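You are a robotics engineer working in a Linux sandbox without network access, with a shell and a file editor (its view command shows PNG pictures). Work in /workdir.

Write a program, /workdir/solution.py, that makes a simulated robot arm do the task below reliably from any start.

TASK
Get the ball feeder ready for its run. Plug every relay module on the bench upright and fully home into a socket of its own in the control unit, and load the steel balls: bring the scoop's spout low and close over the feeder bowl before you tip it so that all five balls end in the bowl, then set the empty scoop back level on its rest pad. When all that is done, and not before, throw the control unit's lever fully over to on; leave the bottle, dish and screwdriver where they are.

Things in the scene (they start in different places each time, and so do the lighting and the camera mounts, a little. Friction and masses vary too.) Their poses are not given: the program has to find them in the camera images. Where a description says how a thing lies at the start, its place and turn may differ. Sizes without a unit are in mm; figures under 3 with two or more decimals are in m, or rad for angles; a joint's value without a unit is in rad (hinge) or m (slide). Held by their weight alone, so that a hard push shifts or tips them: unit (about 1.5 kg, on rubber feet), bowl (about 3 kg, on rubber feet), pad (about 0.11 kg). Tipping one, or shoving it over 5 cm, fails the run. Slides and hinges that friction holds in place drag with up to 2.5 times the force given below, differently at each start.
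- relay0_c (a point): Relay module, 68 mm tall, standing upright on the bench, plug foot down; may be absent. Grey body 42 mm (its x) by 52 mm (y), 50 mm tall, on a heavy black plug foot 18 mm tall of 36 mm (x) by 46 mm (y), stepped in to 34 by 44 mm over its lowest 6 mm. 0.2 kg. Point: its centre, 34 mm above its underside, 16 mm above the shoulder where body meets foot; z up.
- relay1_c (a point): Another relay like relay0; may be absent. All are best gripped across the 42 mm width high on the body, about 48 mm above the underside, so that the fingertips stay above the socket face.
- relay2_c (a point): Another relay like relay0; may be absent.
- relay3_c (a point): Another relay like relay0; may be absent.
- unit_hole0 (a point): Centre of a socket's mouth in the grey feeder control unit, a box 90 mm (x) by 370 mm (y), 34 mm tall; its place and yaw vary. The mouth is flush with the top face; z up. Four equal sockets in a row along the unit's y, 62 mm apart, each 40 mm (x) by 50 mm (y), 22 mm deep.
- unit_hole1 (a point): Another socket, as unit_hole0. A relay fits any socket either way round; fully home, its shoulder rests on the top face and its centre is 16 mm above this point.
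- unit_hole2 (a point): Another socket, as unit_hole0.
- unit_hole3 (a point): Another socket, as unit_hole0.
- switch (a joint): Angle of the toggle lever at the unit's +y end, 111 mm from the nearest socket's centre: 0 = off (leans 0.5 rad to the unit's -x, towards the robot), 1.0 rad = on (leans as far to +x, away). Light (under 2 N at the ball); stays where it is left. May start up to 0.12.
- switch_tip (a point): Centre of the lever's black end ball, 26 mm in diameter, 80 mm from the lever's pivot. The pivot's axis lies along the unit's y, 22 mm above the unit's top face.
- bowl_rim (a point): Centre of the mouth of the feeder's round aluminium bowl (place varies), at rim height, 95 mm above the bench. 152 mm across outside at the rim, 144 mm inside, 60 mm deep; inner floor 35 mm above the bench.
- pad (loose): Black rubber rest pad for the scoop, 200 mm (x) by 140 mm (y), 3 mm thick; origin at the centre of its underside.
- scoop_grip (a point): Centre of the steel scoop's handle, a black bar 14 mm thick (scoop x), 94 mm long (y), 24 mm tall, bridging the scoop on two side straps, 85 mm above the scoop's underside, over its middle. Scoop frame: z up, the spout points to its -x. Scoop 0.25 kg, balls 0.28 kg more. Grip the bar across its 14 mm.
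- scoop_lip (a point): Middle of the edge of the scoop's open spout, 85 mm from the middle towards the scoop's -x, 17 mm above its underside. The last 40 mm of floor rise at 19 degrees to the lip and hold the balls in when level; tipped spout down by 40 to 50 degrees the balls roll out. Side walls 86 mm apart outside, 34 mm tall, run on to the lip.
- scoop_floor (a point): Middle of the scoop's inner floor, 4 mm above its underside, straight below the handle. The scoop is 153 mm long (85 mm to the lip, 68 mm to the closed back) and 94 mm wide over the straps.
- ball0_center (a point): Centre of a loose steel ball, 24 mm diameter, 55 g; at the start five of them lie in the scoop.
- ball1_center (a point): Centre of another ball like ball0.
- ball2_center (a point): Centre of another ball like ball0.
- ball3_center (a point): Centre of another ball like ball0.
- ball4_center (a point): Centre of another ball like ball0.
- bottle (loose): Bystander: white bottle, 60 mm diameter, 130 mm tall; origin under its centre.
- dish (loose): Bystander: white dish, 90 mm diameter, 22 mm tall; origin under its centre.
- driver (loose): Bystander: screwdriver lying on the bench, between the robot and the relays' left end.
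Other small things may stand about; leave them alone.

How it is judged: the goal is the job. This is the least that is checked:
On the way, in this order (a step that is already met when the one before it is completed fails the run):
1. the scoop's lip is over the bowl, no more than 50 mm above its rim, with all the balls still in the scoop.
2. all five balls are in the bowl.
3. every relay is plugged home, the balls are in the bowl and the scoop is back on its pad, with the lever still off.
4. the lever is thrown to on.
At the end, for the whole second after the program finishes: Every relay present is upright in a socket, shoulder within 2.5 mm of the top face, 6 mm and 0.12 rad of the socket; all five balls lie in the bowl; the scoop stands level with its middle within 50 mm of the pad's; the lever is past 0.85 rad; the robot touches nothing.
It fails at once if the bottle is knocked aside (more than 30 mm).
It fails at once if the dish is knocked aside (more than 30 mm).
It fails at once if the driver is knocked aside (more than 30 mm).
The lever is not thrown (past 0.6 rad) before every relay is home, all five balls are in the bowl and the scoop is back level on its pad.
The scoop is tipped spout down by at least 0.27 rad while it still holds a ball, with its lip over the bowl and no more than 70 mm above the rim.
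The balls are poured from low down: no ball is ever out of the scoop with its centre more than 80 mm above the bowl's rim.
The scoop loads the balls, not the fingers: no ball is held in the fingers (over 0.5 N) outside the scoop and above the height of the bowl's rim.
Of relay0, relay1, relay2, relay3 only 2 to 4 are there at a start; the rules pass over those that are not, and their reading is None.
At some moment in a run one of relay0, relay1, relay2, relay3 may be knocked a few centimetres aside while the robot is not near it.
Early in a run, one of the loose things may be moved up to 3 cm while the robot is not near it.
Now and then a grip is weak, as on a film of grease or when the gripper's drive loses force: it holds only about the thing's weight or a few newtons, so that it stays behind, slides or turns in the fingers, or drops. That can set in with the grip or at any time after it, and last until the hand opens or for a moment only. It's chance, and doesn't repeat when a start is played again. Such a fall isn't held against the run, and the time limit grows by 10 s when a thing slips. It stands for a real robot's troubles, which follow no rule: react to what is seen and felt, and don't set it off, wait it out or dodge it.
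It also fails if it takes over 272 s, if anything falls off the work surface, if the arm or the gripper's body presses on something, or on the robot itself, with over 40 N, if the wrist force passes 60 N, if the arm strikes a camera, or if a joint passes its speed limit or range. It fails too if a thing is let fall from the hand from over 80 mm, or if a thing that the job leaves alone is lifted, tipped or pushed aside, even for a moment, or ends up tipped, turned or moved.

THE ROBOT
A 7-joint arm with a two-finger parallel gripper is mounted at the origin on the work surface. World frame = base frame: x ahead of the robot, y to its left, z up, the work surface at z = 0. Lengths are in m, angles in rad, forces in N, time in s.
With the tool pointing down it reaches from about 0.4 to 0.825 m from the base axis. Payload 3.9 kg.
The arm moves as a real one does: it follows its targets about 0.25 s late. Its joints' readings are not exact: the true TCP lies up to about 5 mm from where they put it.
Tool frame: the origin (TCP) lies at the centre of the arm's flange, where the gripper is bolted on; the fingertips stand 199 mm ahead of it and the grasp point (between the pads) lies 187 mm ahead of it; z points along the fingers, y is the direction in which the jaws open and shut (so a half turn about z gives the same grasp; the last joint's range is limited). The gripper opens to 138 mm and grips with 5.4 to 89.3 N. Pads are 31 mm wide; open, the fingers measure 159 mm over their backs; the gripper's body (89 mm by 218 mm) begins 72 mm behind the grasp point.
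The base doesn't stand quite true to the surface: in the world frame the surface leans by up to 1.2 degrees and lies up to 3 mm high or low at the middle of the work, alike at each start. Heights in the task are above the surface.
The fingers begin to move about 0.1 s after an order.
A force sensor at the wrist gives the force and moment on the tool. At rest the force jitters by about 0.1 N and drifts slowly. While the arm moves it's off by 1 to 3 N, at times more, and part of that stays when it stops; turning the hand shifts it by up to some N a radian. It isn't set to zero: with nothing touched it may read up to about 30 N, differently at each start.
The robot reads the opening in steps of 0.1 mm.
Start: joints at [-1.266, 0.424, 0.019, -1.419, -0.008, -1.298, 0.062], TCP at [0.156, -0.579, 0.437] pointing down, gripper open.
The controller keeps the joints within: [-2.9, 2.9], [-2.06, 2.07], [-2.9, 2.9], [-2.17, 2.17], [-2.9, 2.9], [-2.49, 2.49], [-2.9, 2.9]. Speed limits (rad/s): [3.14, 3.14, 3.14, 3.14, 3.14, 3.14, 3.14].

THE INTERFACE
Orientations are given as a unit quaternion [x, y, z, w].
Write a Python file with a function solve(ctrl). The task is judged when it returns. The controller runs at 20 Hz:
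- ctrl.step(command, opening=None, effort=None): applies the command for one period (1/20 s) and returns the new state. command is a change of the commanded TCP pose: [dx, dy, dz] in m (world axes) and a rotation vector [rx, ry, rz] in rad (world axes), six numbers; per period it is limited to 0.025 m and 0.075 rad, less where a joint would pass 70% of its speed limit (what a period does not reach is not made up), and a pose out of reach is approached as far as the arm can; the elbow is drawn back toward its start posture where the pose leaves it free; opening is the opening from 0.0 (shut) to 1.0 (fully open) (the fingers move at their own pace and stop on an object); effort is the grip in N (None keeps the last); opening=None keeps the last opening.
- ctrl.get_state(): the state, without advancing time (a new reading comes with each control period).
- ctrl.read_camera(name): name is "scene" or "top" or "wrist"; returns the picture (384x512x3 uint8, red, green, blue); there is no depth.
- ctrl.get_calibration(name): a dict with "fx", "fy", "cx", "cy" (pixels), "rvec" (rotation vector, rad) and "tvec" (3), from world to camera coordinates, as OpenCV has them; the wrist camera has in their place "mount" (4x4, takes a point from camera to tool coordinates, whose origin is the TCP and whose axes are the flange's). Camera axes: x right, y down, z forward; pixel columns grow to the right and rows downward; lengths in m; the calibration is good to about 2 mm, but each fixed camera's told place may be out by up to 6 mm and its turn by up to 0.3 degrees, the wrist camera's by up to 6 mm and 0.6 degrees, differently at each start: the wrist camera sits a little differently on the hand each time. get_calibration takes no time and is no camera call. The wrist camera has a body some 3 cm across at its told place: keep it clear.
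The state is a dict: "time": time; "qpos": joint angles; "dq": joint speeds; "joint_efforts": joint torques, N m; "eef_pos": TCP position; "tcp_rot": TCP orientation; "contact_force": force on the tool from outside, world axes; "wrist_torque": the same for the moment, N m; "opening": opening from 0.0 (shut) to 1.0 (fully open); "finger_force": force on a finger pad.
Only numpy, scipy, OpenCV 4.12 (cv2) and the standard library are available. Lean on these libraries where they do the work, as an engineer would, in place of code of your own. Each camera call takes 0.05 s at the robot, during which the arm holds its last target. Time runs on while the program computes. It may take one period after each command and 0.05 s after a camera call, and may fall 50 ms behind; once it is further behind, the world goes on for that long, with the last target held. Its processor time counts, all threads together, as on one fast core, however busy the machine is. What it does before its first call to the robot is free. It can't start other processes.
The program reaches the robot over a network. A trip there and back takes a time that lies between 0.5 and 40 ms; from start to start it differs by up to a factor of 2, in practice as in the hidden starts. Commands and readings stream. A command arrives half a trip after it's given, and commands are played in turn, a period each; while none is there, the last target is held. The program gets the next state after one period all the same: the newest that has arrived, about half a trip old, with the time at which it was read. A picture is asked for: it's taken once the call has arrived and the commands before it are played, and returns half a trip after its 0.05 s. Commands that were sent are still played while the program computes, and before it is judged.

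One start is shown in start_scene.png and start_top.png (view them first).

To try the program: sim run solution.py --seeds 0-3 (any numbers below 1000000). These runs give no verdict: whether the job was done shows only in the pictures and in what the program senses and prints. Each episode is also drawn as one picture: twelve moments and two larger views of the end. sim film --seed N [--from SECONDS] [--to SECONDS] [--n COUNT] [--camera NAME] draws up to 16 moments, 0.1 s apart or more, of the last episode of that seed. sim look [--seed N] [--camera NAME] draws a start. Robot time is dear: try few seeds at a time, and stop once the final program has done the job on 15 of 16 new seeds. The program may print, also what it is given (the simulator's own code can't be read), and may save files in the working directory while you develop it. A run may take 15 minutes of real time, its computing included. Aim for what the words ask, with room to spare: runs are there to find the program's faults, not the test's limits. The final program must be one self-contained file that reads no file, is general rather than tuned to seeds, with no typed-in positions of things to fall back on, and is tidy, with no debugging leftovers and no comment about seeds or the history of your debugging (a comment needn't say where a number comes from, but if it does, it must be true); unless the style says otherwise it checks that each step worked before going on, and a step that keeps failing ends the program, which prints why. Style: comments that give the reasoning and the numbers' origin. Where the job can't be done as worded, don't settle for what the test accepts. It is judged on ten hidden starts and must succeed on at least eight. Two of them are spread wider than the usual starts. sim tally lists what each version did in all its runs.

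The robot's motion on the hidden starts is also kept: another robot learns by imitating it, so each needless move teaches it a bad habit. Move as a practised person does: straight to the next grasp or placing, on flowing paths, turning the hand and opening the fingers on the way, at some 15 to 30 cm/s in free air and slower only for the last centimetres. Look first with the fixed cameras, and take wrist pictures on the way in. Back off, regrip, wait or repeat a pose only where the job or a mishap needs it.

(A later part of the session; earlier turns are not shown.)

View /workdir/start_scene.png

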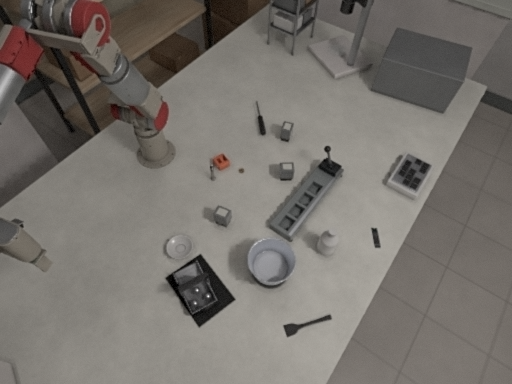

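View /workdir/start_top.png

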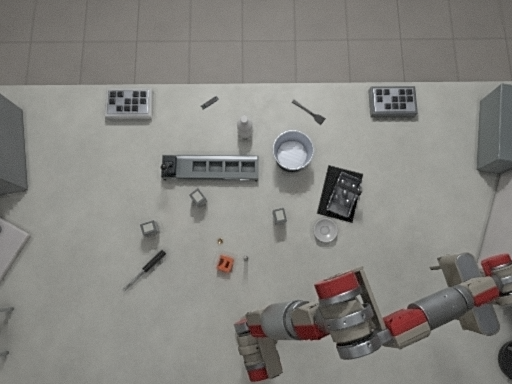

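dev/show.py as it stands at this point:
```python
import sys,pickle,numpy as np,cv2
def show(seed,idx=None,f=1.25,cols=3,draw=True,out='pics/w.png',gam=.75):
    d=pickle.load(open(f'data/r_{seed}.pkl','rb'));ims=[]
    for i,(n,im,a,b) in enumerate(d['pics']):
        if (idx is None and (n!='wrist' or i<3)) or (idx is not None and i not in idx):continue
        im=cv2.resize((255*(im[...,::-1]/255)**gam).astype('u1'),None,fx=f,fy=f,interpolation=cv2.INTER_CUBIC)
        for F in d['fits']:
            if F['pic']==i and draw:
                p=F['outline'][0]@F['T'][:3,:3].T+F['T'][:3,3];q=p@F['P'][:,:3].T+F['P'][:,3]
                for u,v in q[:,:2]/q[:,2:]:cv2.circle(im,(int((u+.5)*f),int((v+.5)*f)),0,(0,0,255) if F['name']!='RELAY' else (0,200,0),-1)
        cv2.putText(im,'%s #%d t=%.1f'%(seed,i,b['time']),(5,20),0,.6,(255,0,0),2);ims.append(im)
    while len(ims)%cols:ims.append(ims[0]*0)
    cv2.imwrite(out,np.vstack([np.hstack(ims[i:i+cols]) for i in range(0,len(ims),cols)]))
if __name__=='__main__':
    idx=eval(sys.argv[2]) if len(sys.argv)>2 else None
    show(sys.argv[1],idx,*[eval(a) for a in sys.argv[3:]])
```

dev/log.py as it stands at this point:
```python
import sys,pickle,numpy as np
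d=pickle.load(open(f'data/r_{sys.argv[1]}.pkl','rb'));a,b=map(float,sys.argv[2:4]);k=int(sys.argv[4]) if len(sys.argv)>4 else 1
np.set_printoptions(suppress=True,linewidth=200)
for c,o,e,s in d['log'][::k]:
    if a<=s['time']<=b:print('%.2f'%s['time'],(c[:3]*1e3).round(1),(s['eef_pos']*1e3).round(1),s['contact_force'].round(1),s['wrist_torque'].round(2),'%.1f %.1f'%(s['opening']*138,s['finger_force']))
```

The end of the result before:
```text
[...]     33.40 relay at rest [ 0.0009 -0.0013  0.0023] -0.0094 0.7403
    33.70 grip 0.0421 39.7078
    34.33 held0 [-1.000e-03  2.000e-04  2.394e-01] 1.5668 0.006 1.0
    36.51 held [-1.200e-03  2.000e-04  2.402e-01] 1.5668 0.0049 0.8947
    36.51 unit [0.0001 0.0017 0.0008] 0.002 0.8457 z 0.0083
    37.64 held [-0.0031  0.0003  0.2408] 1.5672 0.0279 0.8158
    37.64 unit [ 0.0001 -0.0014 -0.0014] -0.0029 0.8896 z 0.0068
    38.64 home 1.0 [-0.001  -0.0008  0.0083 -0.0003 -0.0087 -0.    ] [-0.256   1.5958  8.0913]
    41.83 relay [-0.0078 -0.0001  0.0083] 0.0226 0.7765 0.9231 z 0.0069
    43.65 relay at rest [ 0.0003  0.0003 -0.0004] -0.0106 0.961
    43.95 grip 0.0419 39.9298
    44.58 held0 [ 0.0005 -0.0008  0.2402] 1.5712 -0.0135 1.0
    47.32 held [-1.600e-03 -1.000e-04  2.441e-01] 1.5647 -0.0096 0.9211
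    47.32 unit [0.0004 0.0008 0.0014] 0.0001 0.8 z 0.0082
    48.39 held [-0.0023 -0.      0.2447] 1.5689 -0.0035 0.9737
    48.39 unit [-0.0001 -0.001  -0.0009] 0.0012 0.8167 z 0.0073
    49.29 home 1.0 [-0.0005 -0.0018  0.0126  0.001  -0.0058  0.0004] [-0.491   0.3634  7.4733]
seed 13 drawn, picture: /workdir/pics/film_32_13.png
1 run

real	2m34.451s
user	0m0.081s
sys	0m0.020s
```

```bash
cd /workdir; python3 dev/show.py 13 "list(range(8,32))" 0.94 4;  python3 dev/log.py 13 22.3 23.6; echo; python3 dev/log.py 0 39.2 40.3; echo; python3 dev/log.py 19 37.5 41
```

View /workdir/pics/w.png

View /workdir/pics/film_32_13.png

```text
22.33 [-0.   0.1 -0.4] [651.6 152.5 294. ] [-2.5 32.1  6.5] [ 0.29 -0.06  0.12] 41.9 40.0
22.38 [-0.   0.2 -0.9] [651.6 152.5 293.7] [-2.4 32.1  7. ] [ 0.26 -0.06  0.13] 41.9 40.0
22.43 [-0.   0.4 -1.4] [651.6 152.4 293.4] [-2.5 32.1  6.7] [ 0.29 -0.06  0.13] 41.9 40.0
22.48 [-0.   0.5 -1.7] [651.6 152.3 293.2] [-2.4 32.   7.1] [ 0.28 -0.07  0.12] 41.9 40.0
22.53 [-0.1  0.5 -1.7] [651.6 152.3 292.7] [-2.8 31.9  7. ] [ 0.28 -0.06  0.12] 41.9 40.0
22.58 [-0.   0.4 -1.7] [651.6 152.3 292. ] [-3.  32.5  7. ] [ 0.31 -0.06  0.14] 41.9 40.0
22.63 [-0.   0.2 -1.8] [651.7 152.  290.9] [-2.9 31.5  6.2] [ 0.29 -0.07  0.14] 41.9 40.0
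22.68 [-0.   0.1 -1.8] [651.8 151.7 289.6] [-2.2 31.7  5.5] [ 0.26 -0.07  0.13] 41.9 40.0
22.73 [-0.   0.  -1.8] [651.9 151.7 288.2] [-2.1 32.   6.2] [ 0.26 -0.07  0.12] 41.9 40.0
22.78 [ 0.   0.  -1.8] [651.9 151.9 286.6] [-2.  32.3  6.4] [ 0.29 -0.06  0.12] 41.9 40.0
22.83 [ 0.   0.  -1.8] [651.8 152.4 284.9] [-2.1 32.   6.5] [ 0.3  -0.07  0.1 ] 41.9 40.0
22.88 [ 0.   0.  -1.8] [651.7 153.  283.3] [-2.1 31.8  6.9] [ 0.32 -0.07  0.13] 41.9 40.0
22.93 [ 0.   0.  -1.8] [651.5 153.6 281.6] [-2.8 31.5  6.5] [ 0.31 -0.06  0.12] 41.9 40.0
22.98 [ 0.   0.  -1.8] [651.4 154.3 280. ] [-2.3 32.4  6.7] [ 0.31 -0.08  0.13] 41.9 40.0
23.03 [ 0.   0.  -1.8] [651.4 154.9 279.2] [-3.4 33.6 11.8] [0.49 0.11 0.1 ] 41.9 40.0
23.08 [ 0.   0.  -1.7] [651.4 155.2 278.6] [-3.5 34.2 14.4] [0.68 0.14 0.12] 41.9 40.0
23.13 [ 0.   0.  10.7] [651.4 155.7 277.6] [-3.3 34.1 19.8] [0.55 0.15 0.1 ] 41.9 40.0
23.18 [0. 0. 0.] [651.3 155.8 277.4] [-4.9 34.4 24.8] [0.63 0.42 0.07] 41.9 40.0
23.23 [0. 0. 0.] [651.4 155.8 276.5] [-3.6 31.6 10.5] [ 0.31 -0.04  0.13] 43.9 0.0
23.28 [0. 0. 0.] [651.6 155.4 273.6] [-1.7 32.1  5.9] [ 0.33 -0.13  0.12] 52.6 0.0
23.33 [0.  0.  0.2] [650.9 154.5 274.5] [-2.  31.5  8.2] [0.3 0.  0.1] 57.4 0.0
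23.38 [0.  0.  1.5] [650.8 154.1 274.8] [-2.7 31.2  9.3] [ 0.26 -0.05  0.14] 59.1 0.0
23.43 [-0.   0.   3.6] [650.9 154.2 273.5] [-2.7 31.3  6.2] [ 0.33 -0.04  0.13] 59.7 0.0
23.48 [-0.3  0.1  5.7] [651.3 154.5 274.4] [-2.7 32.2  9.2] [ 0.33 -0.05  0.12] 59.9 0.0
23.53 [-1.3  0.3  7. ] [651.2 154.7 274.6] [-0.8 31.6  9.8] [ 0.34 -0.25  0.13] 59.9 0.0
23.58 [-3.   0.7  7. ] [650.  154.8 273.6] [-3.9 31.7  6.7] [0.33 0.01 0.12] 59.9 0.0

39.23 [-0.  -0.4 -1.8] [559.6  73.2 295.6] [  5.6  11.  -24.8] [ 0.31 -0.45 -0.11] 42.1 39.8
39.28 [-0.  -0.2 -1.8] [559.5  72.5 294.3] [  6.1  10.2 -24.6] [ 0.29 -0.45 -0.11] 42.1 39.8
39.33 [-0.  -0.  -1.8] [559.4  72.  292.8] [  5.7  11.4 -24.4] [ 0.34 -0.43 -0.12] 42.1 39.8
39.38 [ 0.   0.  -1.8] [559.4  71.5 291.3] [  6.1  11.  -24.5] [ 0.32 -0.43 -0.12] 42.1 39.8
39.43 [ 0.   0.  -1.8] [559.3  71.1 289.6] [  5.9  10.3 -24.3] [ 0.28 -0.44 -0.12] 42.1 39.8
39.48 [ 0.   0.  -1.8] [559.3  70.8 288. ] [  5.4  10.5 -24.7] [ 0.28 -0.43 -0.12] 42.1 39.8
39.53 [ 0.   0.  -1.8] [559.3  70.6 286.3] [  5.9  10.9 -24.9] [ 0.29 -0.44 -0.12] 42.1 39.8
39.58 [ 0.   0.  -1.8] [559.3  70.5 284.6] [  6.   10.8 -24.7] [ 0.28 -0.43 -0.11] 42.1 39.8
39.63 [ 0.   0.  -1.8] [559.3  70.4 282.8] [  6.7  10.9 -24.2] [ 0.28 -0.44 -0.12] 42.1 39.8
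39.68 [ 0.   0.  -1.8] [559.3  70.4 281.1] [  6.1  11.  -23.3] [ 0.29 -0.43 -0.12] 42.1 39.8
39.73 [ 0.   0.  -1.7] [559.3  70.2 279.4] [  6.2  10.  -24.1] [ 0.21 -0.43 -0.11] 42.1 39.8
39.78 [ 0.   0.  -1.5] [559.3  70.2 277.6] [  5.8   9.9 -24.7] [ 0.24 -0.43 -0.12] 42.1 39.8
39.83 [ 0.  0. -1.] [559.2  70.2 275.9] [  6.1  10.3 -24.5] [ 0.19 -0.43 -0.12] 42.1 39.8
39.88 [ 0.   0.  -0.5] [559.4  70.  274.9] [  5.9  10.4 -17.7] [ 0.38 -0.35 -0.12] 42.1 39.8
39.93 [0.  0.  7.4] [559.4  69.8 274.6] [  5.7  10.4 -11.7] [ 0.53 -0.39 -0.12] 42.1 39.8
39.98 [0. 0. 0.] [559.5  69.7 274.3] [ 4.3 10.  -7.2] [ 0.56 -0.05 -0.08] 42.1 39.8
40.03 [0. 0. 0.] [559.6  69.6 273.4] [  5.7  10.8 -21.9] [ 0.24 -0.45 -0.13] 44.0 0.0
40.08 [0. 0. 0.] [559.6  70.  271.3] [  6.3  10.6 -25.8] [ 0.29 -0.47 -0.11] 52.6 0.0
40.13 [0.  0.  0.1] [559.1  70.1 272.3] [  5.3  10.4 -21.6] [ 0.26 -0.4  -0.12] 57.4 0.0
40.18 [0. 0. 1.] [559.   70.5 271.7] [  6.2  10.5 -23.6] [ 0.27 -0.45 -0.11] 59.1 0.0
40.23 [0.  0.  2.5] [558.9  70.9 271.5] [  5.7  10.8 -24.2] [ 0.29 -0.43 -0.13] 59.7 0.0
40.28 [0.  0.  4.5] [559.1  71.1 272.2] [  6.   11.  -20.9] [ 0.29 -0.43 -0.12] 59.9 0.0

37.54 [ 0.   0.  -0.1] [494.5 304.3 333.5] [ -5.5 -14.9  14.9] [-0.09  0.08  0.05] 44.0 0.0
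37.67 [ 0.1 -0.   0. ] [494.3 304.1 327.7] [ -5.7 -15.   14.4] [-0.09  0.07  0.04] 44.0 0.0
37.72 [ 0.4 -0.   0.1] [494.2 304.  326.5] [ -5.9 -14.8  14.7] [-0.11  0.07  0.04] 44.0 0.0
37.77 [ 0.9 -0.1  0.3] [494.2 304.  325.7] [ -5.9 -15.   15. ] [-0.1   0.07  0.04] 44.0 0.0
37.82 [ 1.7 -0.1  0.5] [494.2 304.  325.1] [ -5.8 -14.9  14.8] [-0.11  0.07  0.03] 44.0 0.0
37.87 [ 2.5 -0.2  0.8] [494.3 303.9 324.8] [ -5.6 -14.8  14.9] [-0.09  0.06  0.04] 44.0 0.0
37.92 [ 3.4 -0.3  1. ] [494.4 303.8 324.4] [ -5.7 -14.5  15.1] [-0.09  0.06  0.02] 44.0 0.0
37.97 [ 4.2 -0.4  1.1] [494.7 303.5 323.8] [ -5.9 -14.9  15.2] [-0.1   0.06  0.04] 44.0 0.0
38.02 [ 4.8 -0.4  1.2] [494.9 303.2 322.9] [ -5.3 -14.8  14.7] [-0.07  0.    0.03] 44.0 0.0
38.07 [ 5.2 -0.4  1.1] [495.6 303.  322.5] [ -6.7 -14.3  14.2] [-0.08  0.13  0.04] 44.0 0.0
38.12 [ 3.5 -0.3  1. ] [497.6 302.7 323.3] [ -8.7 -15.9  15.2] [-0.2   0.32  0.03] 44.0 0.0
38.17 [ 3.4 -0.3  0.8] [501.6 302.7 324.7] [ -5.9 -15.3  14.9] [-0.09  0.09  0.03] 44.0 0.0
38.22 [ 3.4 -0.3  0.7] [506.4 302.9 326.1] [ -6.4 -15.5  15.6] [-0.11  0.08  0.03] 44.0 0.0
38.27 [ 3.4 -0.3  0.5] [509.8 302.6 327.5] [ -9.2 -13.4  15.7] [0.16 0.64 0.03] 44.0 1.3
38.32 [ 3.4 -0.3  0.4] [512.9 302.6 328.6] [-12.5 -14.   21.1] [0.03 1.47 0.03] 44.0 3.0
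38.37 [ 3.5 -0.3  0.2] [516.9 302.3 330. ] [ -9.7 -13.6  19.9] [-0.09  1.1   0.04] 44.0 2.2
38.42 [ 3.5 -0.3  0.1] [521.4 301.8 330.9] [ -8.8 -14.8  18.9] [-0.08  0.82  0.03] 44.0 1.8
38.47 [ 3.5 -0.3 -0.1] [525.3 301.4 331.6] [ -9.4 -14.7  18.2] [-0.08  0.8   0.04] 44.0 1.6
38.52 [ 3.5 -0.3 -0.2] [529.1 301.  332.1] [ -9.  -14.7  17.6] [-0.06  0.72  0.04] 44.0 1.4
38.57 [ 3.4 -0.3 -0.4] [533.  300.6 332.5] [ -8.2 -15.1  17.8] [-0.03  0.64  0.03] 44.0 1.3
38.62 [ 3.4 -0.3 -0.5] [536.7 300.1 332.7] [ -8.7 -14.5  18.1] [-0.03  0.61  0.04] 44.0 1.2
38.67 [ 3.4 -0.3 -0.7] [540.4 299.7 332.8] [ -9.4 -14.6  16.3] [0.01 0.57 0.03] 44.0 1.1
38.72 [ 3.4 -0.3 -0.8] [544.1 299.2 332.8] [ -8.4 -14.1  16.4] [0.04 0.53 0.02] 44.0 1.1
38.77 [ 3.3 -0.3 -1. ] [547.7 298.6 332.7] [ -7.8 -14.   17.4] [0.05 0.51 0.03] 44.0 1.0
38.82 [ 3.3 -0.3 -1.1] [551.3 298.1 332.4] [ -8.4 -14.8  17.2] [0.05 0.49 0.02] 44.0 0.9
38.87 [ 3.  -0.3 -1.2] [554.8 297.6 331.9] [ -7.7 -13.9  16.6] [0.05 0.47 0.02] 44.0 0.9
38.92 [ 2.6 -0.2 -1.1] [558.3 297.1 331.3] [ -8.1 -14.3  17.2] [0.05 0.45 0.02] 44.0 0.9
38.97 [ 2.1 -0.2 -1. ] [561.7 296.6 330.5] [ -8.2 -14.9  16.6] [-0.    0.42  0.04] 44.0 0.8
39.02 [ 1.5 -0.1 -0.8] [564.8 296.4 329.6] [ -6.7 -14.9  16.3] [-0.07  0.41  0.04] 44.0 0.8
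39.07 [ 1.  -0.1 -0.5] [567.7 296.2 328.6] [ -6.4 -15.   16.1] [-0.1   0.41  0.03] 44.0 0.8
39.12 [ 0.6 -0.  -0.3] [570.4 296.1 327.5] [ -6.3 -16.   16.4] [-0.12  0.4   0.04] 44.0 0.8
39.17 [ 0.2 -0.  -0.1] [572.7 296.1 326.6] [ -6.8 -15.7  16.3] [-0.15  0.38  0.04] 44.0 0.7
39.22 [ 0. -0. -0.] [574.6 296.  325.8] [ -6.8 -15.1  16.1] [-0.15  0.38  0.04] 44.0 0.7
39.27 [0. 0. 0.] [576.  296.  325.2] [ -6.6 -15.5  16.8] [-0.17  0.37  0.04] 44.0 0.7
39.32 [0. 0. 0.] [577.1 296.  324.7] [ -7.3 -15.6  16.4] [-0.17  0.38  0.04] 44.0 0.7
39.37 [0. 0. 0.] [577.8 296.1 324.4] [ -8.8 -15.6  17.7] [-0.13  0.64  0.1 ] 44.0 1.2
39.42 [0. 0. 0.] [578.  296.3 324.3] [ -9.  -15.9  18.4] [-0.29  0.79  0.04] 44.0 1.5
39.47 [0. 0. 0.] [578.2 296.3 324.2] [ -9.7 -16.1  19.3] [-0.29  0.98  0.06] 44.0 1.9
39.52 [0. 0. 0.] [578.3 296.4 324.2] [-10.2 -16.8  19.6] [-0.4   1.11  0.08] 44.0 2.2
39.57 [0. 0. 0.] [578.4 296.4 324.2] [-10.9 -16.8  20.3] [-0.45  1.23  0.07] 44.0 2.4
39.62 [0. 0. 0.] [578.4 296.4 324.1] [-11.3 -16.6  19.9] [-0.41  1.28  0.06] 44.0 2.6
39.67 [0. 0. 0.] [578.5 296.6 324. ] [-11.2 -16.5  20.2] [-0.41  1.29  0.06] 44.0 2.6
39.72 [0. 0. 0.] [578.5 296.5 324. ] [-11.5 -16.5  20.4] [-0.4   1.35  0.07] 44.0 2.7
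39.85 [0.  0.  0.2] [578.6 296.6 324. ] [-11.5 -16.7  20.8] [-0.45  1.41  0.07] 44.0 2.8
39.90 [0.  0.  1.2] [578.6 296.6 324. ] [-11.6 -16.7  20.8] [-0.46  1.42  0.08] 44.0 2.9
39.95 [0.  0.  3.1] [578.6 296.6 324. ] [-11.7 -16.8  20.7] [-0.46  1.44  0.07] 44.0 2.9
40.00 [0.  0.  5.3] [578.6 296.6 324. ] [-11.6 -16.7  20. ] [-0.45  1.37  0.08] 44.0 2.8
40.05 [0.  0.  7.3] [578.6 296.6 324. ] [-11.2 -16.3  18.2] [-0.41  1.25  0.06] 44.0 2.6
40.10 [0.  0.  8.8] [578.7 296.7 324.2] [-10.1 -16.2  14.6] [-0.32  0.96  0.06] 44.0 2.1
40.15 [0.  0.  9.3] [578.9 296.8 324.6] [ -9.1 -15.3  10.8] [-0.11  0.62  0.03] 44.0 1.5
40.20 [0.  0.  8.7] [579.3 297.2 326.6] [ -9.4 -15.1  10.6] [-0.05  0.64  0.03] 44.0 1.5
40.25 [0.  0.  7.1] [579.7 297.4 330.5] [ -7.7 -14.5  10.5] [-0.02  0.57  0.03] 44.0 1.2
40.30 [0. 0. 5.] [580.5 297.2 337.6] [ -6.2 -15.6  13.2] [-0.12  0.11  0.04] 44.0 0.0
40.35 [0.  0.  2.8] [581.9 297.3 347.1] [ -6.5 -15.4  15.8] [-0.09  0.1   0.03] 44.0 0.0
40.40 [0.  0.  1.1] [582.9 297.3 356.2] [ -5.  -12.7  17.4] [-0.01 -0.04  0.03] 44.0 0.0
40.45 [0.  0.  0.1] [582.3 296.5 363.6] [ -5.6 -14.6  15.4] [-0.14  0.1   0.05] 44.0 0.0
40.50 [0. 0. 0.] [581.7 296.1 369.5] [ -5.6 -15.   16. ] [-0.12  0.07  0.03] 44.0 0.0
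40.55 [0. 0. 0.] [581.3 295.9 374.1] [ -6.1 -15.3  16.2] [-0.1   0.06  0.03] 44.0 0.0
40.60 [0. 0. 0.] [580.9 295.8 377.3] [ -6.1 -14.9  15. ] [-0.11  0.08  0.04] 44.0 0.0
40.65 [0. 0. 0.] [580.6 296.  379.4] [ -6.2 -15.2  15. ] [-0.1   0.08  0.04] 44.0 0.0
40.70 [0. 0. 0.] [580.2 296.2 380.8] [ -6.3 -14.5  15.4] [-0.1   0.08  0.03] 44.0 0.0
40.75 [0. 0. 0.] [580.  296.2 381.7] [ -5.9 -14.   14.8] [-0.1   0.08  0.04] 44.0 0.0
40.80 [0. 0. 0.] [579.9 296.2 382.3] [ -5.8 -14.5  14.9] [-0.1   0.07  0.03] 44.0 0.0
40.85 [0. 0. 0.] [579.8 296.2 382.7] [ -5.8 -14.6  14.7] [-0.09  0.06  0.04] 44.0 0.0
```

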